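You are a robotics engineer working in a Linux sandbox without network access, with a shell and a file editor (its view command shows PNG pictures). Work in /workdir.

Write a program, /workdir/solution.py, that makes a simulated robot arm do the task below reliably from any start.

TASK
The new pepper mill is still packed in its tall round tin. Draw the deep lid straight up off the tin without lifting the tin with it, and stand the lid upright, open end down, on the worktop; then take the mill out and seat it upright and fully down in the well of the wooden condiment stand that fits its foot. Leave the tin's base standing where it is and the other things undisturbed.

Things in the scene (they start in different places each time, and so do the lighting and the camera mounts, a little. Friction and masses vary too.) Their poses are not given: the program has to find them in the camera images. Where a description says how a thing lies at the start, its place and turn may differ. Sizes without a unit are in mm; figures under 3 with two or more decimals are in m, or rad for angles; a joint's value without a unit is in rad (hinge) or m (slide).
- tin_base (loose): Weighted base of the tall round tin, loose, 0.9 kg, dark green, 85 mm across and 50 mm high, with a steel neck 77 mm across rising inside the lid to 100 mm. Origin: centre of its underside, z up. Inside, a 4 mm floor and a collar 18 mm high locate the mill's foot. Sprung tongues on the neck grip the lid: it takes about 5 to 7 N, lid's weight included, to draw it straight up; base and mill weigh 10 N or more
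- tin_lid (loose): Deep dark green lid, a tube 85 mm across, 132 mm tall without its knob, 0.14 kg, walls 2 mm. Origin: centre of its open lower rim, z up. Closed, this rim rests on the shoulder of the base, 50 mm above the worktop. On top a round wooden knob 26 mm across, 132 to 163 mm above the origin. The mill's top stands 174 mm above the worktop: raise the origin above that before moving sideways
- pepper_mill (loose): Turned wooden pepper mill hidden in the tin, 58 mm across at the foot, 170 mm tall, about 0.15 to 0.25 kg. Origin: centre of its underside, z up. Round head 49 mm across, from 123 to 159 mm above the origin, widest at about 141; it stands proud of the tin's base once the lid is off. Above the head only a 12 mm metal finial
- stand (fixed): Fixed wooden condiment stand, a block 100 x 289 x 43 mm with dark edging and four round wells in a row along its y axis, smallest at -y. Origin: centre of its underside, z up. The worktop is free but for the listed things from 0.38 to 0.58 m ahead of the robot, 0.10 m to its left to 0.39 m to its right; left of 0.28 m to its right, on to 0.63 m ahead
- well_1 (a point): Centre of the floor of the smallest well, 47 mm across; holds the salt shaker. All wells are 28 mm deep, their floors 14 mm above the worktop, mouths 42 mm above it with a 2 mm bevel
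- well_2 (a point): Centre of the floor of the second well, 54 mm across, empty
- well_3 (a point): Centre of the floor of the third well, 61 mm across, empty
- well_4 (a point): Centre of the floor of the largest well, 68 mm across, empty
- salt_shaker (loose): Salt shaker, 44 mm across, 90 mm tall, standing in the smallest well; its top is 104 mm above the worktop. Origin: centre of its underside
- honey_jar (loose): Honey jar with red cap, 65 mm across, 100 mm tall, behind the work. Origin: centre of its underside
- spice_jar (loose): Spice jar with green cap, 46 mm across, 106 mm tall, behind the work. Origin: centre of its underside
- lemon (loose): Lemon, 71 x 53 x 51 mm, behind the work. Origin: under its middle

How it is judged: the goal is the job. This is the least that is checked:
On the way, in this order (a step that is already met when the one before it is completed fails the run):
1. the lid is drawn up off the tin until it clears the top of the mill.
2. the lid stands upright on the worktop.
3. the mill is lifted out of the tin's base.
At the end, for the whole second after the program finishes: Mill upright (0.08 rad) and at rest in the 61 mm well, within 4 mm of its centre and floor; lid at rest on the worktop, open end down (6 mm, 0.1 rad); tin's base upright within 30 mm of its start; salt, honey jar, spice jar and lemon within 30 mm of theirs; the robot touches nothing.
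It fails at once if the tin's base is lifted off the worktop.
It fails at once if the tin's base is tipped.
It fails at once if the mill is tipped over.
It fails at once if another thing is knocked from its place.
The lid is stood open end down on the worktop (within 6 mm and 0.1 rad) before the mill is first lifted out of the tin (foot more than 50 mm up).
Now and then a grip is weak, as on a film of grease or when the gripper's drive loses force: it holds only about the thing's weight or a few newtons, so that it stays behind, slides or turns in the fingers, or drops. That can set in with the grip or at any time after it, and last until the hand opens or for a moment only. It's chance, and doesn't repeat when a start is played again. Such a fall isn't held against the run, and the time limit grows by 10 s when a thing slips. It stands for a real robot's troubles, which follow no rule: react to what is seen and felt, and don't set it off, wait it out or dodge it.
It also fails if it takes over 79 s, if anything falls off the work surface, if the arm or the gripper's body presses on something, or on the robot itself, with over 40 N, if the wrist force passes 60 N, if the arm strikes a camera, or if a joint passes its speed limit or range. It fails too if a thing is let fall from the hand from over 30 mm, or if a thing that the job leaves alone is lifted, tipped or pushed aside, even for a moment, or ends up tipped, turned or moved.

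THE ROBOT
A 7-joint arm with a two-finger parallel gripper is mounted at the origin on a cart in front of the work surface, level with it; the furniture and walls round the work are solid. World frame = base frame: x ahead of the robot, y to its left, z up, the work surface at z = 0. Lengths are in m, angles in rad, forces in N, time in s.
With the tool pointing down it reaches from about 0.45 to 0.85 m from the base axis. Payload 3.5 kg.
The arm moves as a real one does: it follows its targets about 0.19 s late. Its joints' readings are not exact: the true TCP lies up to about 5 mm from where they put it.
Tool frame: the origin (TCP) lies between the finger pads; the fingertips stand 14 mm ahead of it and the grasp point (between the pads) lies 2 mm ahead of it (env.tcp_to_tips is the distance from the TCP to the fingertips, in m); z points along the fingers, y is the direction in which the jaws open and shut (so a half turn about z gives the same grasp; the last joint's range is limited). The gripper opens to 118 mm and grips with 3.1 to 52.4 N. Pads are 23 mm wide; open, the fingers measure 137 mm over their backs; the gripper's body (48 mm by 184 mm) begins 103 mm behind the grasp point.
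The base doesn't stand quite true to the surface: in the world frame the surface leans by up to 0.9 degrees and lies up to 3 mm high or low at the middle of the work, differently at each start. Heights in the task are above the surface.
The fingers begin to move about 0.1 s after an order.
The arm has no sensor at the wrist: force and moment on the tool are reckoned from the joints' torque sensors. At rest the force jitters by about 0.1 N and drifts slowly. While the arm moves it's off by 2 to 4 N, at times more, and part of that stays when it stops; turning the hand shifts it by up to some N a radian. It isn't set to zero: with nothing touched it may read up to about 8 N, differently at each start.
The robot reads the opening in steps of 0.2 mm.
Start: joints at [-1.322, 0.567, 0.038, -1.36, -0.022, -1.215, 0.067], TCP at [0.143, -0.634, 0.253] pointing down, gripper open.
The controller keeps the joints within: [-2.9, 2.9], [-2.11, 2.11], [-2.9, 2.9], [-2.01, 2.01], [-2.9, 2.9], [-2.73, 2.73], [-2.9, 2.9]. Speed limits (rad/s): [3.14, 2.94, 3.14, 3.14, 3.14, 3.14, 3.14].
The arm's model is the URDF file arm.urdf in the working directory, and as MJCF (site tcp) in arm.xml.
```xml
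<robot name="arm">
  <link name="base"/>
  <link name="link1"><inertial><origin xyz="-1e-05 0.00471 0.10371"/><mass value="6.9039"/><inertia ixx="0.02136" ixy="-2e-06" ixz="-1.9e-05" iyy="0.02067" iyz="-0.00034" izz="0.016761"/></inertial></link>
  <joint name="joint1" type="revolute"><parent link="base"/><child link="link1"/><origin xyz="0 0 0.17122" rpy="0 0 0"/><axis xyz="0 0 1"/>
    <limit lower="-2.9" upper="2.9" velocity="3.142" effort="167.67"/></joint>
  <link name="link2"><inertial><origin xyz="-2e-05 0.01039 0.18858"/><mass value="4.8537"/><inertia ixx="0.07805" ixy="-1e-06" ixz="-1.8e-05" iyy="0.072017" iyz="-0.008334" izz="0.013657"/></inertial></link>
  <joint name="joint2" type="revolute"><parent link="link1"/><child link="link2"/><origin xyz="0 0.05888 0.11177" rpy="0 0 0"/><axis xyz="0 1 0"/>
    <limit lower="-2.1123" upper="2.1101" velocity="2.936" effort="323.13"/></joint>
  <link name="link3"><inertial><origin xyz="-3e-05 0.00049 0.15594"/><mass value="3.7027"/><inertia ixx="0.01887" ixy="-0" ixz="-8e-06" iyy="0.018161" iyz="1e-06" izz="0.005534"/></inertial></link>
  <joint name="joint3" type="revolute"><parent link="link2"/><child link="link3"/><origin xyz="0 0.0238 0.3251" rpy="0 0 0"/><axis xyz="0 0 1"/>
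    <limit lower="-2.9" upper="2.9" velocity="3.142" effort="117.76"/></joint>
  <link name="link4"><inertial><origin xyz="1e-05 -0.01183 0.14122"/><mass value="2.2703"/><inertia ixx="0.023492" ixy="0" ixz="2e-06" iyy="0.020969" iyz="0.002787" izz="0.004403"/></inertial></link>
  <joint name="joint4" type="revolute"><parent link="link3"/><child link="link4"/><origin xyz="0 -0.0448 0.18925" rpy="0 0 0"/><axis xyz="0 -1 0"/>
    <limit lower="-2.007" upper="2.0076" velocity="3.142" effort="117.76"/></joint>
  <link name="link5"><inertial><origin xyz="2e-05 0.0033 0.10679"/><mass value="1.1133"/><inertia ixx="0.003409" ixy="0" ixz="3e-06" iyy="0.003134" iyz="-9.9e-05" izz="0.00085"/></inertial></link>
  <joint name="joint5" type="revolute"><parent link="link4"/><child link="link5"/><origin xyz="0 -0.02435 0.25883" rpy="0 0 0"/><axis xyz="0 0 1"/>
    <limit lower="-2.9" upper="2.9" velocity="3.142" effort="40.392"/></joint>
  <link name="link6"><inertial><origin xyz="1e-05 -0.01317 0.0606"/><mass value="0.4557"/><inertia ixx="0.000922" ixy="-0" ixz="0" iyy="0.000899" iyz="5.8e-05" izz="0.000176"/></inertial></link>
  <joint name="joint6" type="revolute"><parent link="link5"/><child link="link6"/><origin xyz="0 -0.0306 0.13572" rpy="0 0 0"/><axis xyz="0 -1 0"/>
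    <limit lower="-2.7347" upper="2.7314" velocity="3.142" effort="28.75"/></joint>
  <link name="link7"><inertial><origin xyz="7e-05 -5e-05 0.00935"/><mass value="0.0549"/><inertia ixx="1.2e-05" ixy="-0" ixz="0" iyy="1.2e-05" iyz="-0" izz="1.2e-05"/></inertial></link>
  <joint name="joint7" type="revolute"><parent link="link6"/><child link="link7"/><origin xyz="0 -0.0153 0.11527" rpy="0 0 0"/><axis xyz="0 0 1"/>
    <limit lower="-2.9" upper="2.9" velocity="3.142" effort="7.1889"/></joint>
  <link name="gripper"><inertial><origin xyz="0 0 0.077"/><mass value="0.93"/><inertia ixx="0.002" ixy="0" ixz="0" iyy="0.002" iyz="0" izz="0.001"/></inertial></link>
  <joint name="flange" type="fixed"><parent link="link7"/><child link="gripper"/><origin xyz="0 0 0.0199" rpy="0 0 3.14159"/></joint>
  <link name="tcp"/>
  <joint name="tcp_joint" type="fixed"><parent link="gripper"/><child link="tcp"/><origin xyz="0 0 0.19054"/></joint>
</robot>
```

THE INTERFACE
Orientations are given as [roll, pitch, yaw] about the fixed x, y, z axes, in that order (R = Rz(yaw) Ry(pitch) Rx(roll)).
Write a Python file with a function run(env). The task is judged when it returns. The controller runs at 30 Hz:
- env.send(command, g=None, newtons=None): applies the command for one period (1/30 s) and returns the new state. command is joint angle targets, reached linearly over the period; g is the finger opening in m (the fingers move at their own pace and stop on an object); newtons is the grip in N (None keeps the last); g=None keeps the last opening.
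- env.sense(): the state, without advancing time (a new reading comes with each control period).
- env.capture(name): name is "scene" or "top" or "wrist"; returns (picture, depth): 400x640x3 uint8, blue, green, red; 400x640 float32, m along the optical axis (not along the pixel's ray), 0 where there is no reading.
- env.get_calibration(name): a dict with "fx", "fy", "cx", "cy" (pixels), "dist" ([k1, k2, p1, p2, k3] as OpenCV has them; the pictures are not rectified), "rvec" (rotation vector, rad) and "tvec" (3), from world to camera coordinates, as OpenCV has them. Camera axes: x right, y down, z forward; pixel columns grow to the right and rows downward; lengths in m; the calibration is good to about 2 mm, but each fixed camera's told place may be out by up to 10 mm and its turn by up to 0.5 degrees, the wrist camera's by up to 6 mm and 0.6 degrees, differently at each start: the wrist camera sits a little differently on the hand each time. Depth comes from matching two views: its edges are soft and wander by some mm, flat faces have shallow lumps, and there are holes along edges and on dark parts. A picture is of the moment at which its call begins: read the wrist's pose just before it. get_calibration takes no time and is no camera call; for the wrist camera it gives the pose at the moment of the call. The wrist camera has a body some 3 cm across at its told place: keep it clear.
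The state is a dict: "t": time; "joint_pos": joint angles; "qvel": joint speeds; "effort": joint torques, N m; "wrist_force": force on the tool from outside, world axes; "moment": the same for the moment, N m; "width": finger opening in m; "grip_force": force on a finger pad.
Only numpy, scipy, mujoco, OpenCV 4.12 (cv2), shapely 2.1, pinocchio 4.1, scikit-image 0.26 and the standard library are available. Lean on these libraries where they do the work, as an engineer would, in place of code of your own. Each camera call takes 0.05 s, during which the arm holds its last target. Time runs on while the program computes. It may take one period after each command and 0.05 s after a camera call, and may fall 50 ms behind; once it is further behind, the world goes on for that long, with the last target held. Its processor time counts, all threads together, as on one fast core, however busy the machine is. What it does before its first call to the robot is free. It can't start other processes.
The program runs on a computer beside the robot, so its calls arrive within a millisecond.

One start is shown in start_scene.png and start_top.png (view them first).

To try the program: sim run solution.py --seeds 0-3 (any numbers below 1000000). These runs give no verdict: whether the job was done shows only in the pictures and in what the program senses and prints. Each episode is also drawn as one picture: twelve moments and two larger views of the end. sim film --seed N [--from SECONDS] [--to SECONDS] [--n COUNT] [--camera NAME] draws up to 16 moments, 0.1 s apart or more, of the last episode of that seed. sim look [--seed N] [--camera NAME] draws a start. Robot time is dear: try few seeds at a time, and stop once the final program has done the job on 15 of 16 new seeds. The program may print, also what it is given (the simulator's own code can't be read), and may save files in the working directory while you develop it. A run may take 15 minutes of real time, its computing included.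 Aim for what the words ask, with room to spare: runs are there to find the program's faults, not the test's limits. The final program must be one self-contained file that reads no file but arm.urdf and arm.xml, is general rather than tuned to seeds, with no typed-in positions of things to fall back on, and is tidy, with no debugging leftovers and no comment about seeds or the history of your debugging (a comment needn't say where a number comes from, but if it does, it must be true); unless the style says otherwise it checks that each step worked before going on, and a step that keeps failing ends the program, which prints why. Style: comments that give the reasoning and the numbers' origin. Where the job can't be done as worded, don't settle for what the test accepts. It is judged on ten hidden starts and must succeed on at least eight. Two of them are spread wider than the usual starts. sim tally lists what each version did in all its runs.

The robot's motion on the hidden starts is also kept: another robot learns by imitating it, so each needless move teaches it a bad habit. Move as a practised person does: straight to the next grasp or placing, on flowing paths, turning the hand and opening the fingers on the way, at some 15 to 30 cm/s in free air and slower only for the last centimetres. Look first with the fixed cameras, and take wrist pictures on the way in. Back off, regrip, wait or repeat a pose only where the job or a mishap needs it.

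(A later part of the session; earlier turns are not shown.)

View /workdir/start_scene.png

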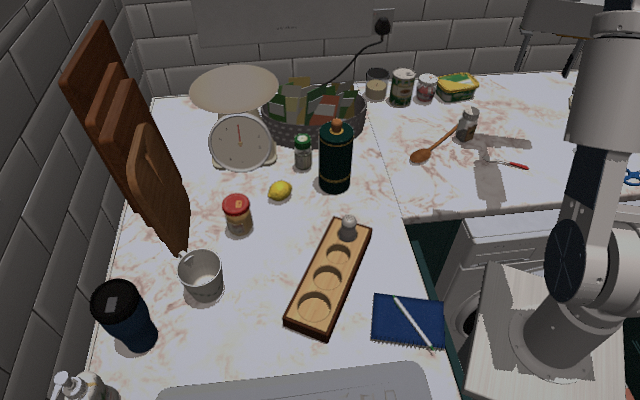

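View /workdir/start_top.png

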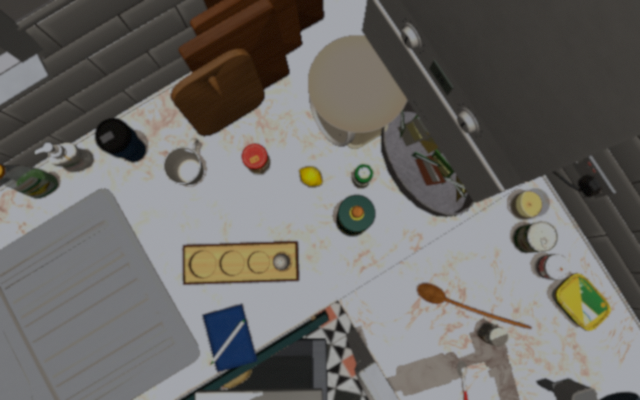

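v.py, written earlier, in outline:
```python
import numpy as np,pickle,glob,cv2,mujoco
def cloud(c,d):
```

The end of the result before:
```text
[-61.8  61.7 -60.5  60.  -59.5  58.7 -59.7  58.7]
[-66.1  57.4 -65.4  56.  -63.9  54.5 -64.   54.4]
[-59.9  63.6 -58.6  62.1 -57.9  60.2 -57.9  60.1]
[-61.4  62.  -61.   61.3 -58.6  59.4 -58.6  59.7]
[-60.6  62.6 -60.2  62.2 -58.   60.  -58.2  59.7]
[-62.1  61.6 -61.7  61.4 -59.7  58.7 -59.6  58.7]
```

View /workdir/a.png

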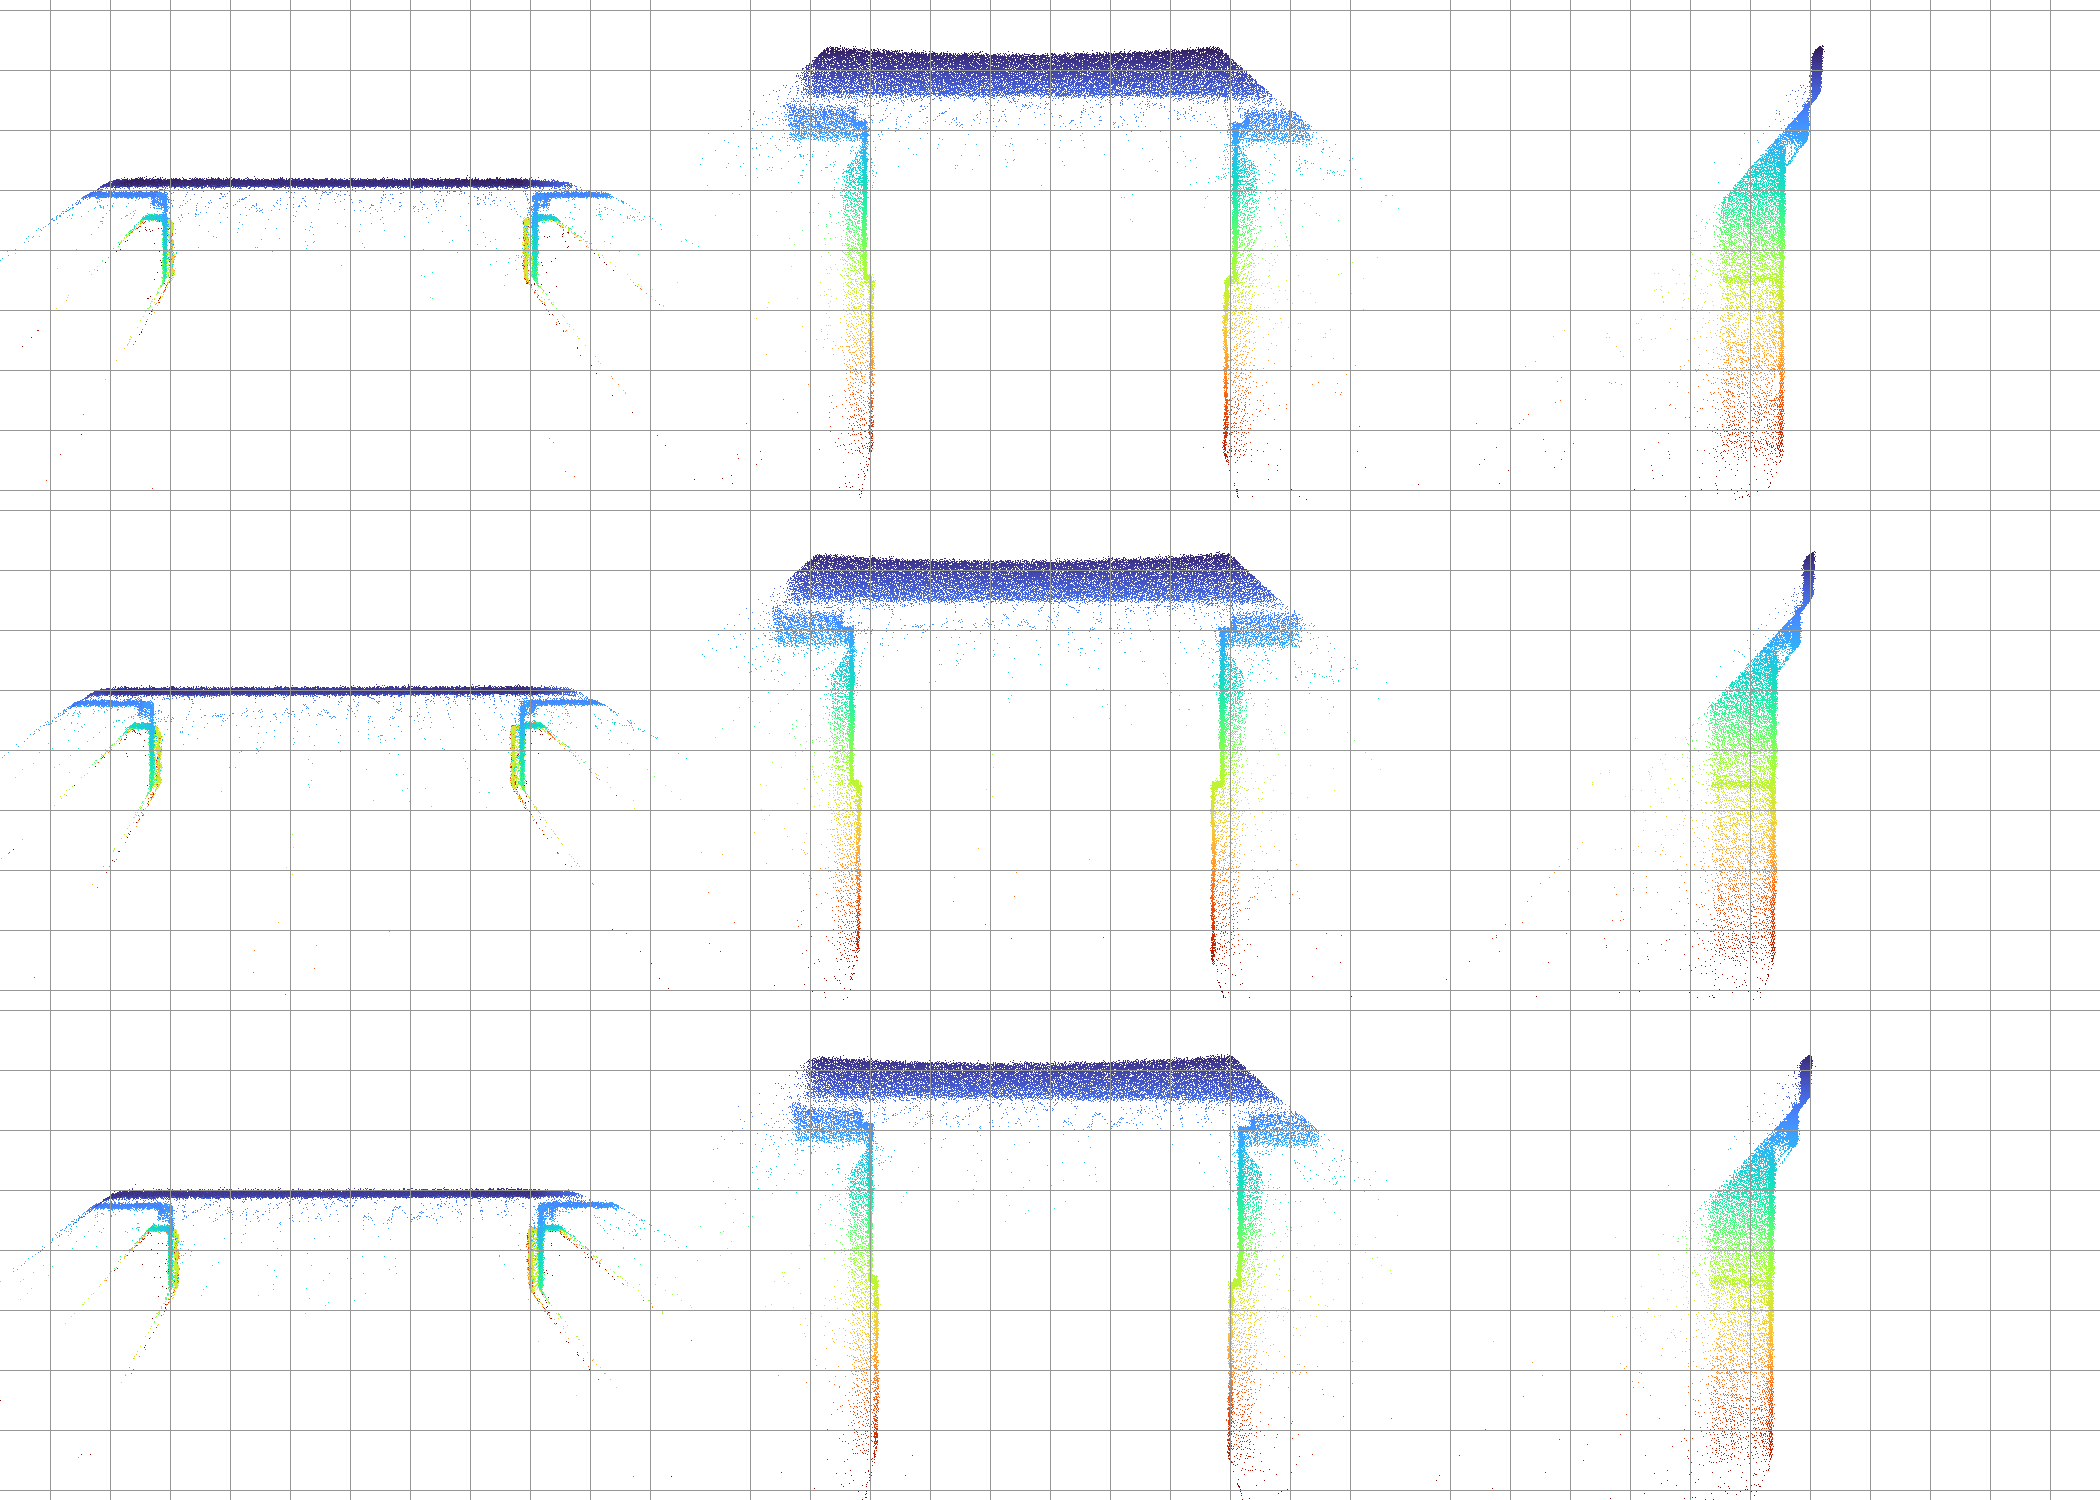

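```bash
cd /workdir; cat > core.py <<'E'
import cv2, mujoco, numpy as np
from scipy.optimize import least_squares
from scipy.spatial.transform import Rotation
cv2.setNumThreads(1)
DT=1/30
class Kin:
    def __init__(s):
        s.m=mujoco.MjModel.from_xml_path('arm.xml');s.d=mujoco.MjData(s.m);s.J=np.zeros((6,7))
    def fk(s,q):
        s.d.qpos[:]=q;mujoco.mj_kinematics(s.m,s.d)
        return s.d.site_xpos[0].copy(),s.d.site_xmat[0].reshape(3,3).copy()
    def ik(s,q,p,R,n=3):
        q=q.copy()
        for i in range(n):
            p0,R0=s.fk(q);mujoco.mj_comPos(s.m,s.d);mujoco.mj_jacSite(s.m,s.d,s.J[:3],s.J[3:],0)
            e=np.r_[p-p0,cv2.Rodrigues(R@R0.T)[0].ravel()]
            U,S,Vt=np.linalg.svd(s.J);q+=Vt[:6].T@(U.T@e/S)
            if i==0:
                nl=Vt[6];over=max(0,-q[3]-1.85);k=150
                g=q[2]*nl[2]-k*over*nl[3];h=nl[2]**2+k*nl[3]**2
                q-=nl*np.clip(.3*g/h,-.03,.03)
        return q
def down(yaw):
    c,s=np.cos(yaw),np.sin(yaw);return np.array([[c,s,0],[s,-c,0],[0,0,-1.]])
class Arm:
    def __init__(s,env,kin):
        s.env=env;s.k=kin;s.s=env.sense();s.q=s.s['joint_pos'].copy();p,R=kin.fk(s.q)
        s.goal=np.array([np.hypot(*p[:2]),np.arctan2(p[1],p[0]),p[2],np.arctan2(R[1,0],R[0,0])]);s.moves=[];s.t=0;s.g=None;s.N=None
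    def add(s,T,xy=None,z=None,yaw=None,delay=0):
        g=s.goal.copy()
        if xy is not None:g[:2]=np.hypot(*xy[:2]),np.arctan2(xy[1],xy[0])
        if z is not None:g[2]=z
        if yaw is not None:g[3]=yaw
        s.moves.append((s.t+delay,T,g-s.goal));s.goal=g
    def step(s):
        s.t+=DT;c=s.goal.copy();s.moves=[m for m in s.moves if m[0]+m[1]>s.t]
        for t0,T,d in s.moves:
            u=max(0,(s.t-t0)/T);c-=d*(1-u**3*(10-15*u+6*u*u))
        s.q=s.k.ik(s.q,np.array([c[0]*np.cos(c[1]),c[0]*np.sin(c[1]),c[2]]),down(c[3]))
        s.s=s.env.send(s.q,s.g,s.N)
    def wait(s,T):
        for _ in range(round(T/DT)):s.step()
    def finish(s,x=.3):
        while s.moves:s.step()
        s.wait(x)
def rays(c,st):
    K=np.array([[c['fx'],0,c['cx']],[0,c['fy'],c['cy']],[0,0,1]])
    u,v=np.meshgrid(np.arange(0,640.,st),np.arange(0,400.,st))
    n=cv2.undistortPoints(np.stack([u,v],-1).reshape(-1,1,2),K,c['dist']).reshape(*u.shape,2)
    return np.dstack([n,np.ones(u.shape)]).astype('f4')
def cloud(c,d,st=1):
    d=d[::st,::st];k=d>0;R=cv2.Rodrigues(c['rvec'])[0]
    return (rays(c,st)[k]*d[k][:,None]-c['tvec'])@R
def plane(P):
    P=P[abs(P[:,2])<.03];A=np.c_[P[:,:2],np.ones(len(P))];c=np.array([0,0,np.median(P[:,2])])
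    for tol in(.012,.006,.004,.003):
        k=abs(A@c-P[:,2])<tol;c=np.linalg.lstsq(A[k],P[k,2],rcond=None)[0]
    return c
def survey(c,d):
    P=cloud(c,d);P=P[(P[:,0]>.28)&(P[:,0]<.76)&(P[:,1]>-.54)&(P[:,1]<.26)]
    pl=plane(P[::7]);h=P[:,2]-P[:,:2]@pl[:2]-pl[2];r=.004
    H=np.full((120,200),-1,'f4');np.maximum.at(H,(((P[:,0]-.28)/r).astype(int),((P[:,1]+.54)/r).astype(int)),h)
    g=(np.arange(81)-40)*r;X,Y=np.meshgrid(g,g,indexing='ij');rr=np.hypot(X,Y)
    xy=lambda ij:np.array([.28,-.54])+(np.array(ij)+.5)*r
    def best(M,T):
        S=cv2.filter2D(M.astype('f4'),-1,T.astype('f4'),borderType=cv2.BORDER_CONSTANT);ij=np.unravel_index(S.argmax(),S.shape);return S.max()/T[T>0].sum(),xy(ij)
    tin=best((H>.165)&(H<.225),(rr<.042)*1.-((rr>.05)&(rr<.07)))
    res=[]
    for a in np.radians(np.arange(-90,90,3)):
        u=X*np.cos(a)+Y*np.sin(a);v=-X*np.sin(a)+Y*np.cos(a)
        T=((abs(u)<.05)&(abs(v)<.1445))*2.-((abs(u)<.06)&(abs(v)<.1545))
        res.append(best((H>.032)&(H<.056),T)+(a,))
    return pl,tin,max(res,key=lambda t:t[0])
E
cat > t.py <<'E'
from core import *
import pickle,glob,time
for f in sorted(glob.glob('d/g*.pkl')):
    c,im,d=pickle.load(open(f,'rb'))['top'];t=time.time();print(survey(c,d),time.time()-t)
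k=Kin()
for z in(.13,.15,.2,.3):
  for r in(.5,.47,.45,.43,.41,.39):
    q=np.array([0,.3,0,-1.8,0,-1.,0])
    for rr in np.r_[np.linspace(.6,r,30),[r]*20]:q=k.ik(q,np.array([rr,0,z]),down(0))
    print(z,r,q.round(2))
E
python t.py
cat core.py > ex1.py; cat >> ex1.py <<'E'
import pickle,time
def run(env):
    k=Kin();a=Arm(env,k);L=[]
    def cap(n,tag):
        s=env.sense();c=env.get_calibration(n);im,d=env.capture(n);L.append((tag,n,s,c,im,d));return c,d
    cap('wrist','start');pl,tin,st=survey(*cap('top','start'));print(tin,st,env.sense()['t'])
    a.add(2.6,xy=tin[1],yaw=-.2);a.add(1.2,z=.29);a.add(1.,z=.245,delay=1.9)
    a.wait(1.7);cap('wrist','in');a.wait(.4);cap('wrist','in');a.wait(.4);cap('wrist','in');a.wait(.3);cap('wrist','in');a.finish();cap('wrist','tin')
    a.add(1.5,xy=st[1],z=.28);a.wait(1.1);cap('wrist','stin');a.finish();cap('wrist','stand');a.add(1,z=.2);a.finish();cap('wrist','stand')
    pickle.dump((L,tin,st,pl),open('d/e%d.pkl'%(time.time()*1000),'wb'))
E
```

```text
(array([ 0.01101827, -0.00197339, -0.00514492]), (np.float64(0.9398280802292264), array([0.506, 0.014])), (np.float64(0.5990016638935108), array([ 0.526, -0.238]), np.float64(0.05235987755982989))) 0.16857028007507324
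(array([-0.01304502,  0.00552155,  0.00582754]), (np.float64(0.9426934097421203), array([ 0.53 , -0.038])), (np.float64(0.5950138504155125), array([ 0.47, -0.31]), np.float64(0.20943951023931956))) 0.1440279483795166
(array([-0.00251699,  0.00857974,  0.00836062]), (np.float64(0.9426934097421203), array([ 0.502, -0.21 ])), (np.float64(0.6166204986149585), array([0.466, 0.042]), np.float64(-0.2617993877991494))) 0.14373278617858887
(array([0.00499518, 0.01303788, 0.00096099]), (np.float64(0.9197707736389685), array([ 0.482, -0.218])), (np.float64(0.6055401662049862), array([0.482, 0.054]), np.float64(-0.20943951023931956))) 0.1591627597808838
(array([-0.00137445,  0.01267987, -0.00270226]), (np.float64(0.9856733524355301), array([0.498, 0.066])), (np.float64(0.6173044925124792), array([ 0.462, -0.326]), np.float64(-0.10471975511965978))) 0.15965962409973145
(array([-0.01186691, -0.00180289, -0.00120143]), (np.float64(0.9713467048710601), array([ 0.482, -0.278])), (np.float64(0.6049861495844875), array([0.478, 0.022]), np.float64(-0.20943951023931956))) 0.17578983306884766
0.13 0.5 [ 0.27  0.53 -0.29 -1.86  0.21 -0.78 -0.13]
0.13 0.47 [ 0.47  0.6  -0.59 -1.87  0.45 -0.8  -0.35]
0.13 0.45 [ 0.53  0.6  -0.66 -1.91  0.5  -0.8  -0.4 ]
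0.13 0.43 [ 0.56  0.59 -0.69 -1.95  0.52 -0.78 -0.43]
0.13 0.41 [ 0.59  0.57 -0.72 -2.    0.54 -0.77 -0.45]
0.13 0.39 [ 0.62  0.56 -0.74 -2.04  0.55 -0.75 -0.46]
0.15 0.5 [ 0.23  0.48 -0.22 -1.86  0.14 -0.82 -0.07]
0.15 0.47 [ 0.44  0.54 -0.53 -1.87  0.36 -0.83 -0.27]
0.15 0.45 [ 0.53  0.56 -0.65 -1.89  0.45 -0.84 -0.36]
0.15 0.43 [ 0.57  0.55 -0.69 -1.94  0.47 -0.82 -0.38]
0.15 0.41 [ 0.61  0.54 -0.73 -1.98  0.49 -0.81 -0.4 ]
0.15 0.39 [ 0.64  0.52 -0.76 -2.02  0.5  -0.79 -0.41]
0.2 0.5 [ 0.07  0.37 -0.01 -1.85  0.   -0.92  0.06]
0.2 0.47 [ 0.31  0.39 -0.32 -1.86  0.15 -0.91 -0.08]
0.2 0.45 [ 0.47  0.43 -0.53 -1.87  0.27 -0.92 -0.18]
0.2 0.43 [ 0.58  0.45 -0.67 -1.89  0.34 -0.92 -0.26]
0.2 0.41 [ 0.63  0.43 -0.71 -1.93  0.36 -0.91 -0.27]
0.2 0.39 [ 0.67  0.41 -0.75 -1.98  0.36 -0.89 -0.27]
0.3 0.5 [ 0.07  0.27 -0.   -1.7   0.   -1.17  0.06]
0.3 0.47 [ 0.07  0.21 -0.   -1.78  0.   -1.15  0.07]
0.3 0.45 [ 0.08  0.18 -0.01 -1.82  0.   -1.14  0.07]
0.3 0.43 [ 0.15  0.15 -0.08 -1.85  0.01 -1.14  0.06]
0.3 0.41 [ 0.34  0.16 -0.29 -1.86  0.05 -1.13  0.03]
0.3 0.39 [ 0.53  0.17 -0.5  -1.87  0.09 -1.13  0.  ]
```

```bash
cd /workdir; sim run ex1.py --seeds 0-2; cat > v4.py <<'E'
from v import *
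import sys
f=sorted(glob.glob('d/e*.pkl'))[int(sys.argv[1])];L=pickle.load(open(f,'rb'))[0]
T=[]
for tag,n,s,c,im,d in L[2:]:
    P=cloud(c,d);e=cv2.applyColorMap(np.clip((P[...,2]+.02)/.27*255,0,255).astype(np.uint8),cv2.COLORMAP_TURBO);e[d==0]=0
    im=im.copy();cv2.putText(im,'%s %.2f'%(tag,s['t']),(5,390),0,.7,(0,255,255),2);T.append(np.hstack([im,e]))
cv2.imwrite('a.png',np.vstack([np.hstack(T[i:i+2]) for i in range(0,8,2)]))
E
python v4.py 0
```

View /workdir/a.png

```text
seed 0: ran (8.3 s, 0.1 s of it while the program computed)
  peaks (forces smoothed over 0.04 s; joint_speed as a share of its limit): {'wrist_N': 1.09, 'joint_speed': 0.19}
  printed:
    (np.float64(0.9398280802292264), array([ 0.502, -0.214])) (np.float64(0.6210526315789474), array([0.466, 0.042]), np.float64(-0.2617993877991494)) 0.2
seed 1: ran (8.33 s, 0.13 s of it while the program computed)
  peaks (forces smoothed over 0.04 s; joint_speed as a share of its limit): {'wrist_N': 1.47, 'joint_speed': 0.26}
  printed:
    (np.float64(0.9455587392550143), array([ 0.53 , -0.038])) (np.float64(0.6033240997229917), array([ 0.47, -0.31]), np.float64(0.20943951023931956)) 0.2333
seed 2: ran (8.32 s, 0.12 s of it while the program computed)
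  peaks (forces smoothed over 0.04 s; joint_speed as a share of its limit): {'wrist_N': 1.06, 'joint_speed': 0.21}
  printed:
    (np.float64(0.9283667621776505), array([ 0.482, -0.218])) (np.float64(0.6060941828254848), array([0.482, 0.054]), np.float64(-0.20943951023931956)) 0.2167
seed 0 drawn, picture: /workdir/pics/film_9_0.png
seed 1 drawn, picture: /workdir/pics/film_9_1.png
seed 2 drawn, picture: /workdir/pics/film_9_2.png
3 run
```

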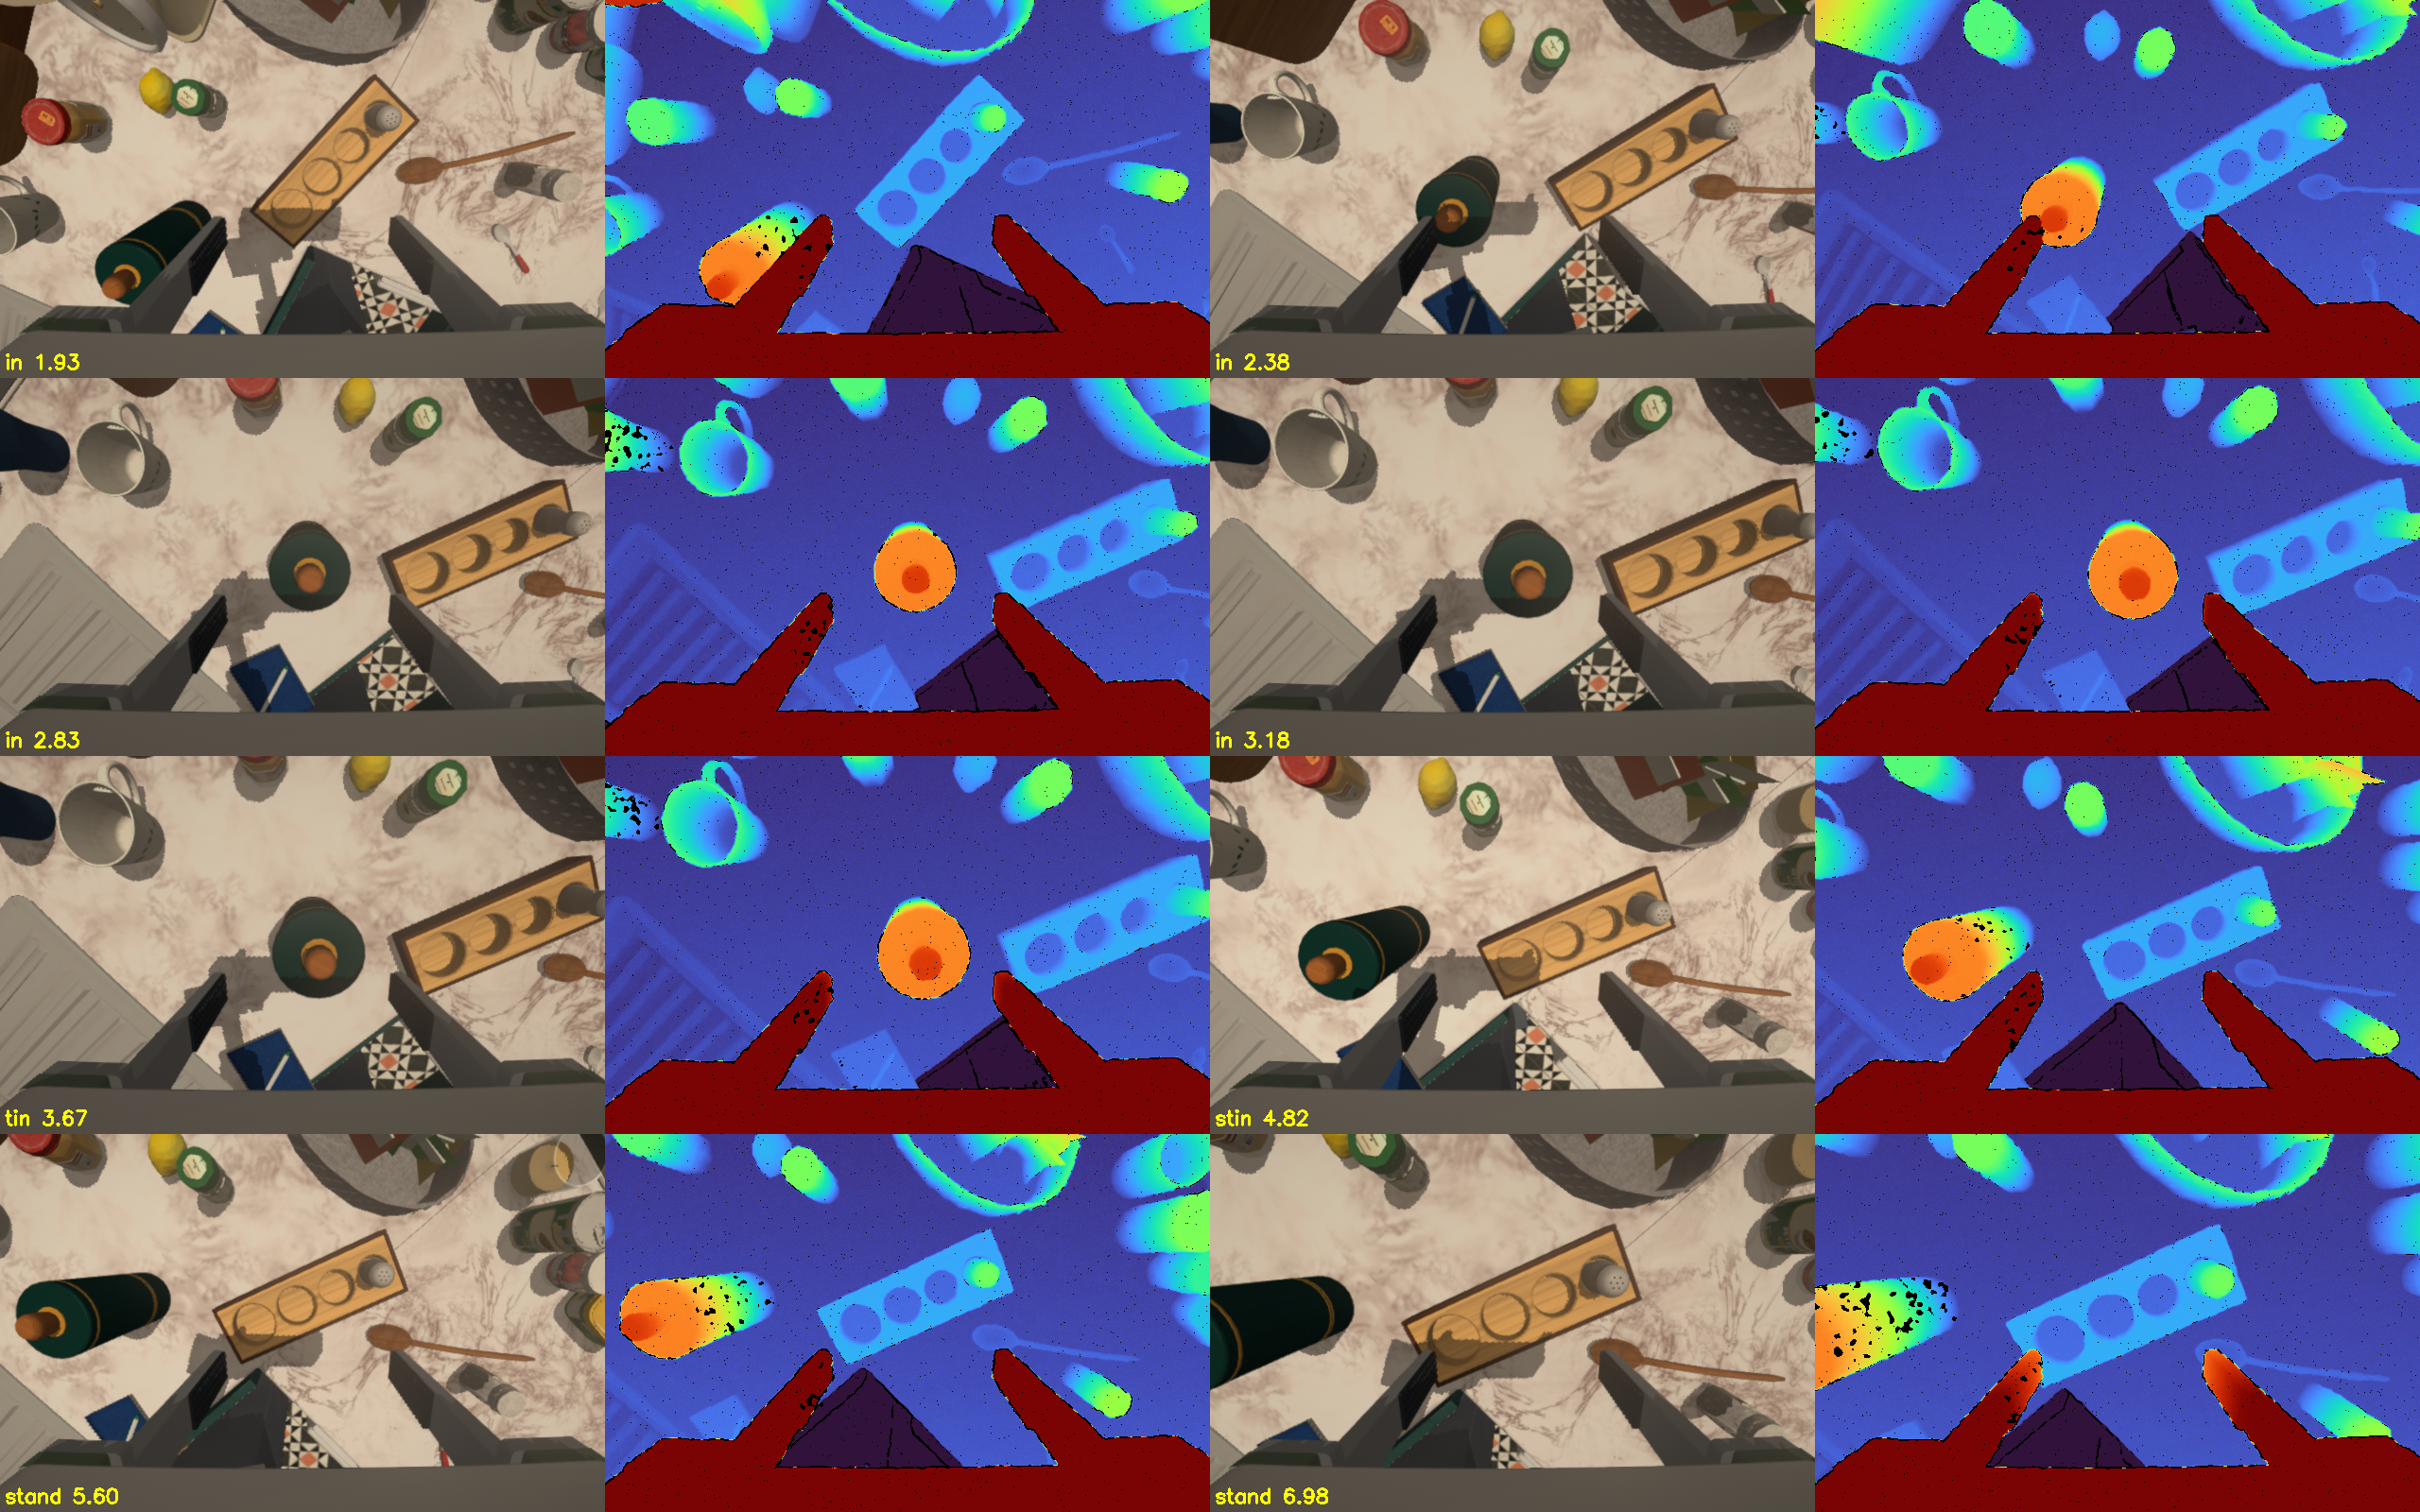

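```bash
cd /workdir; cat > t2.py <<'E'
from core import *
import pickle,glob,time
from skimage.measure import find_contours
np.set_printoptions(precision=1,suppress=True,linewidth=200)
k=Kin()
def mount(c,s):
    p,R=k.fk(s['joint_pos']);Rc=cv2.Rodrigues(c['rvec'])[0].T;pc=-Rc@c['tvec'];return R.T@(pc-p),R.T@Rc
def handeye(c,s,d):
    t,Rm=mount(c,s);ry=rays(c,1);ok=(d>0)&(d<.23);ok=cv2.erode(((d<.23)).astype('u1'),np.ones((5,5)))>0;ok&=d>0
    P=(ry[ok]*d[ok][:,None])@Rm.T+t;P=P[(P[:,2]>-.085)&(P[:,2]<.012)&(abs(P[:,0])<.025)];w=s['width']/2
    piv=np.array([0,0,-.03])
    def ap(x):return (P-piv)@cv2.Rodrigues(x[2:5])[0].T+piv+[x[0],x[1],0]
    x=np.zeros(7);x[5]=.002;x[6]=1
    inner=P[P[:,0]<np.percentile(P[:,0],40)];x[1]=-(np.median(inner[inner[:,1]>0,1])+np.median(inner[inner[:,1]<0,1]))/2
    x[0]=.0115-np.percentile(P[:,0],90)
    for it in range(2):
        Q=ap(x);e=abs(Q[:,1])-w
        pad=(Q[:,2]>-.042)&(Q[:,2]<.004)&(Q[:,0]<.008)&(Q[:,0]>-.008)&(abs(e)<.003)
        fin=(Q[:,2]<-.058)&(Q[:,0]<.008)&(Q[:,0]>-.008)&(abs(e-.002)<.003)
        fr=(e>.004)&(e<.009)&(abs(Q[:,0]-.0115)<.003)&(Q[:,2]<.004)
        def f(x):
            Q=ap(x);e=abs(Q[:,1])-w*x[6];return np.r_[e[pad],e[fin]-x[5],Q[fr,0]-.0115]
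        r=least_squares(f,x,loss='soft_l1',f_scale=.0004,x_scale=[1,1,20,20,20,1,20]);x=r.x
    Q=ap(x);e=abs(Q[:,1])-w;b=(abs(Q[:,0])<.008)&(Q[:,2]>-.065)&(Q[:,2]<-.035)
    step=-.035-.03*0 ; zz=Q[b,2];ee=e[b];zs=np.arange(-.06,-.04,.0002);step=zs[np.argmin([np.sum((zz>z)!=(ee<.001)) for z in zs])]
    print('he',x[:2]*1e3,np.degrees(x[2:5]).round(2).tolist(),x[5]*1e3,x[6],pad.sum(),fin.sum(),fr.sum(),np.std(r.fun)*1e3,'step',step*1e3)
    dR=cv2.Rodrigues(x[2:5])[0];return dR@(t-piv)+piv+[x[0],x[1],0],dR@Rm
def view(c,s,d,M):
    p,R=k.fk(s['joint_pos']);o=p+R@M[0];D=rays(c,1)@(R@M[1]).T;P=o+D*d[...,None]
    Q=P[d>0][::13];Q=Q[(Q[:,0]>.38)&(Q[:,0]<.66)&(Q[:,1]>-.42)&(Q[:,1]<.15)];pl=plane(Q)
    h=P[...,2]-P[...,:2]@pl[:2]-pl[2];h[d==0]=np.nan;return o,D,P,pl,h
def circ(V,c0,r0,top,lev,hole):
    o,D,P,pl,h=V;n=np.r_[-pl[:2],1]
    at=lambda D,z:(o+D*((z+pl[2]-o@n)/(D@n))[...,None])[...,:2]
    rr=np.linalg.norm(at(D,top)-c0,axis=-1);t=h[(rr<r0+.02)&(abs(h-top)<.007)];top2=np.median(t)
    hh=np.where(np.isnan(h),top if hole else lev,h)
    hh=cv2.medianBlur(hh.astype('f4'),3)
    m=((hh>lev)&(hh<top+.04)).astype('u1');lo=(hh<=lev).astype('u1')
    ker=cv2.getStructuringElement(cv2.MORPH_CROSS,(3,3))
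    e=((cv2.dilate(m,ker)&lo)|(cv2.dilate(lo,ker)&m))>0
    e&=abs(rr-r0)<.012
    if hole:e&=rr<r0+.006
    A=at(D[e],top2-(.002 if hole else 0));B=at(D[e],lev+top2-top);op=np.maximum if hole else np.minimum
    f=lambda x:op(np.linalg.norm(A-x[:2],axis=1),np.linalg.norm(B-x[:2],axis=1))-x[2]
    r=least_squares(f,np.r_[c0,r0],loss='cauchy',f_scale=.001);return np.r_[r.x,top2,np.median(abs(r.fun))]
if __name__=='__main__':
 for f in sorted(glob.glob('d/e*.pkl')):
    L,tin,st,pl=pickle.load(open(f,'rb'));print(tin[1],st[1],np.degrees(pl[:2]))
    for tag,n,s,c,im,d in L:
        if n=='wrist':M=handeye(c,s,d)
    ax=np.array([-np.sin(st[2]),np.cos(st[2])]);ct=tin[1];W=[st[1]+ax*y for y in(-.044,.024,.098)]
    for tag,n,s,c,im,d in L[:1:-1]:
        V=view(c,s,d,M);out=[]
        try:
            t=circ(V,ct,.0425,.182,.172,0)
            for i,r in enumerate((.027,.0305,.034)):
                for _ in range(3 if tag=='stand' else 1):w=circ(V,W[i],r,.042,.028,1);W[i]=w[:2]
                out.append(w*1e3)
            print(tag,np.degrees(V[3][:2]).round(2).tolist(),np.round((V[3]@[.5,-.1,1])*1e3,1),t*1e3,*out)
        except Exception as e:print(tag,e)
E
python t2.py 2>&1 | grep -v -i warn
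```

```text
[ 0.5 -0. ] [ 0.5 -0.3] [-0.8  0.3]
he [3.5 4.6] [-0.36, -0.02, 0.12] 2.628906365224839 1.002942569036609 1458 2455 1799 0.41719490836714 step -48.00000000000007
he [3.5 4.7] [-0.42, 0.05, 0.14] 2.5883271416560847 1.0031646139833368 1469 2432 1819 0.4039909217949011 step -48.00000000000007
he [3.5 4.6] [-0.34, 0.06, 0.15] 2.63669436561205 1.0033475349356165 1439 2438 1815 0.4047858091560916 step -48.00000000000007
he [3.5 4.7] [-0.39, 0.05, 0.15] 2.6180066819185948 1.0032850179948936 1411 2434 1802 0.41531541619054696 step -48.40000000000007
he [3.5 4.6] [-0.34, 0.03, 0.12] 2.6448312519862007 1.002854306648753 1383 2429 1799 0.4125464142986624 step -48.40000000000007
he [3.5 4.7] [-0.41, 0.08, 0.16] 2.691881424174001 1.0017105207373165 1430 2423 1850 0.39890576224389557 step -47.80000000000007
he [3.5 4.7] [-0.39, -0.02, 0.14] 2.579695978497237 1.0029536754759247 1505 2453 1848 0.4116793754158925 step -48.00000000000007
he [3.4 4.6] [-0.34, 0.01, 0.14] 2.632654208700645 1.002562675489852 1422 2411 1845 0.4092574386535195 step -48.00000000000007
he [3.5 4.6] [-0.32, 0.02, 0.13] 2.5995241138566048 1.002971044722106 1499 2433 1795 0.39675623976834823 step -48.20000000000007
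stand [-1.39, 0.06] -1.2 [517.7 -55.3  23.8 181.6   0.4] [ 485.5 -362.6   26.6   41.9    0.6] [ 468.9 -287.4   31.9   41.9    3.4] [ 454.4 -226.8   33.8   41.8    0.6]
stand [-1.4, 0.04] -1.3 [534.6 -51.4  41.1 182.5   0.6] [ 485.1 -363.1   26.7   41.9    0.7] [ 469.6 -298.8   30.4   41.8    0.6] [ 453.7 -226.8   33.9   41.9    0.7]
stin [-1.44, -0.05] -1.1 [534.6 -51.5  40.9 182.5   0.5] [ 484.4 -363.2   27.4   41.8    0.6] [ 470.2 -298.3   30.1   41.8    0.6] [ 452.7 -227.4   34.    41.9    0.7]
tin [-1.43, -0.21] -0.5 [534.5 -50.4  40.9 182.6   0.4] [ 484.6 -364.5   26.7   41.8    0.7] [ 470.3 -299.3   30.1   41.7    0.8] [ 453.4 -228.2   33.4   41.8    0.7]
in [-1.43, -0.21] -0.5 [534.4 -50.3  41.  182.6   0.4] [ 484.6 -364.4   26.8   41.7    0.7] [ 470.  -299.4   30.1   41.6    0.7] [ 453.6 -228.4   33.7   41.7    0.7]
in [-1.43, -0.2] -0.5 [534.  -50.9  41.1 182.6   0.4] [ 484.1 -364.6   27.1   41.8    0.7] [ 469.2 -299.9   30.4   41.7    0.7] [ 453.2 -228.2   33.3   41.8    0.7]
in [-1.45, -0.11] -0.7 [534.5 -51.8  40.8 182.6   0.5] [ 484.6 -364.3   27.    41.7    0.7] [ 469.1 -299.    30.4   41.8    0.7] [ 452.7 -226.7   33.9   41.8    0.7]
in [-1.4, 0.08] -0.8 [526.9 -55.4  48.7 182.5   0.6] [ 484.7 -362.5   26.6   41.9    0.7] [ 469.3 -298.    30.6   41.9    0.7] [ 452.7 -226.6   34.    42.     0.8]
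[ 0.5 -0.2] [0.5 0. ] [-0.1  0.5]
he [ 4.3 -1.3] [-0.63, 0.07, 0.16] 2.7041641696057366 1.0002600190168618 1323 2489 1819 0.4151336761991892 step -49.000000000000064
he [ 4.4 -1.3] [-0.68, 0.15, 0.12] 2.7240235903748746 0.9998342351220393 1376 2511 1856 0.4181451377949946 step -48.80000000000007
he [ 4.4 -1.3] [-0.64, 0.12, 0.16] 2.7161526104226565 1.0009019055241155 1315 2492 1834 0.4253879915474845 step -49.000000000000064
he [ 4.3 -1.3] [-0.71, 0.07, 0.14] 2.754823657295076 0.9992586452056376 1389 2505 1864 0.40905978822681743 step -48.80000000000007
he [ 4.3 -1.3] [-0.74, -0.02, 0.11] 2.6880143582786467 1.000589031264694 1244 2510 1837 0.41604090191423626 step -48.80000000000007
he [ 4.4 -1.4] [-0.64, 0.06, 0.12] 2.7042299586485794 1.0006571118981045 1415 2494 1825 0.4086110400688335 step -49.000000000000064
he [ 4.3 -1.3] [-0.65, 0.08, 0.12] 2.7312850049649424 1.000425808536075 1388 2505 1859 0.40093238380112045 step -49.000000000000064
he [ 4.3 -1.3] [-0.64, 0.01, 0.1] 2.7183875757833507 1.0001638708113203 1334 2483 1831 0.4088133474373705 step -49.000000000000064
he [ 4.4 -1.4] [-0.64, 0.09, 0.12] 2.720739913452248 1.0003592526203124 1388 2520 1863 0.41261672272870353 step -49.20000000000006
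stand [-0.66, 0.21] 2.6 [ 509.1 -356.7  176.1  179.4    1.5] [446.8  -2.4  26.6  41.8   0.6] [462.4  61.4  30.2  41.8   0.5] [480.4 133.5  33.9  41.8   0.6]
stand [-0.61, 0.2] 2.6 [ 495.8 -209.6   41.   182.4    0.7] [446.1  -3.7  27.1  41.9   0.7] [462.   60.8  30.3  41.9   0.7] [479.8 132.4  33.9  41.9   0.7]
stin [-0.65, 0.29] 2.3 [ 496.6 -209.6   40.9  182.4    0.5] [446.5  -2.5  26.6  41.9   0.7] [462.3  62.1  30.5  41.8   0.7] [480.7 134.   33.8  41.7   0.8]
tin [-0.62, 0.49] 1.8 [ 497.5 -210.3   40.6  182.5    0.7] [447.9  -0.9  27.1  41.6   0.8] [463.5  63.3  30.4  41.6   0.7] [481.1 135.   33.6  41.7   0.7]
in [-0.63, 0.49] 1.9 [ 497.4 -210.3   40.6  182.5    0.7] [448.2  -0.6  27.1  41.6   0.7] [463.5  63.4  30.7  41.6   0.8] [481.  134.9  33.6  41.6   0.7]
in [-0.64, 0.49] 2.0 [ 496.8 -210.2   40.7  182.5    0.8] [447.6  -1.1  26.8  41.6   0.7] [463.4  63.5  30.4  41.6   0.8] [481.3 134.9  33.5  41.5   0.8]
in [-0.64, 0.54] 2.0 [ 496.7 -211.4   41.   182.5    0.6] [447.4  -1.3  27.   41.7   0.9] [463.3  64.2  30.4  41.6   0.7] [481.3 135.   34.3  41.5   1. ]
in [-0.6, 0.67] 2.1 [ 496.8 -211.9   40.9  182.3    0.6] [447.6   0.   26.6  41.7   1. ] [463.3  65.   30.2  41.7   0.9] [482.8 135.4  33.3  41.5   1.2]
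[ 0.5 -0.2] [0.5 0.1] [0.3 0.7]
he [ 5.5 -0.3] [0.08, -0.23, -0.31] 2.72929888318719 1.0004224484500819 1404 2322 1819 0.41724120171628604 step -46.40000000000008
he [ 5.5 -0.3] [0.17, -0.18, -0.33] 2.733049690155834 0.9998577539659689 1247 2312 1799 0.40714839390817653 step -46.40000000000008
he [ 5.5 -0.3] [0.09, -0.09, -0.34] 2.682274635509745 1.0008449252883975 1373 2355 1814 0.4180337479960694 step -46.60000000000008
he [ 5.5 -0.3] [0.1, -0.11, -0.31] 2.7132204986622495 1.0006098538119996 1314 2332 1859 0.4112569957480565 step -46.60000000000008
he [ 5.5 -0.3] [0.09, -0.11, -0.3] 2.6948097468627115 1.000655868609558 1321 2342 1831 0.4084134808651924 step -46.40000000000008
he [ 5.5 -0.3] [0.13, -0.12, -0.3] 2.685152625114724 1.0010370850156018 1249 2351 1785 0.40854127769010856 step -46.60000000000008
he [ 5.5 -0.3] [0.06, -0.13, -0.3] 2.7273042205006246 1.0002577857967574 1398 2325 1817 0.389837257686895 step -46.20000000000008
he [ 5.5 -0.3] [0.1, -0.13, -0.32] 2.6695235493570664 1.0005860846108352 1314 2309 1835 0.4177335000050607 step -46.800000000000075
he [ 5.5 -0.4] [0.19, -0.08, -0.32] 2.611372099420377 1.0012090360987245 1379 2339 1795 0.4090257076714241 step -46.60000000000008
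stand [-0.49, 0.42] -3.3 [ 471.6 -226.1   43.6  175.6    0.4] [462.9   4.9  26.5  41.8   0.6] [476.1  69.6  30.3  41.8   0.6] [491.1 141.8  33.9  41.8   0.6]
stand [-0.5, 0.41] -3.1 [ 473.5 -215.9   40.8  182.2    0.8] [462.1   4.3  26.7  41.8   0.8] [475.7  69.2  30.3  41.8   0.7] [490.6 141.2  34.   41.7   0.7]
stin [-0.51, 0.51] -3.4 [ 473.9 -216.    40.8  182.2    0.7] [462.6   5.1  26.9  41.9   0.8] [475.8  69.9  30.2  41.8   0.7] [491.4 142.4  33.7  41.6   0.7]
tin [-0.48, 0.69] -3.7 [ 474.8 -216.9   40.4  182.3    0.6] [464.3   6.3  27.1  41.7   1. ] [476.8  71.2  30.4  41.7   0.7] [492.5 142.8  33.7  41.7   0.7]
in [-0.48, 0.69] -3.7 [ 474.8 -217.2   40.6  182.3    0.5] [464.1   6.9  26.9  41.8   0.9] [476.9  71.2  30.7  41.7   0.7] [492.5 143.1  33.8  41.6   0.8]
in [-0.49, 0.7] -3.6 [ 474.1 -217.4   41.   182.3    0.5] [463.4   6.6  26.3  41.7   0.9] [477.1  70.9  30.7  41.6   0.8] [492.1 143.   34.6  41.6   0.8]
in [-0.49, 0.77] -3.5 [ 474.2 -218.2   40.9  182.3    0.5] [464.2   6.2  26.6  41.5   0.9] [476.8  71.9  30.6  41.4   0.9] [491.3 143.6  33.8  41.5   0.9]
in [-0.4, 0.89] -3.1 [ 474.2 -218.1   40.6  182.3    0.9] [463.7   7.7  27.5  41.7   1. ] [477.6  72.4  30.7  41.6   0.9] [492.5 144.7  33.8  41.4   0.9]
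```

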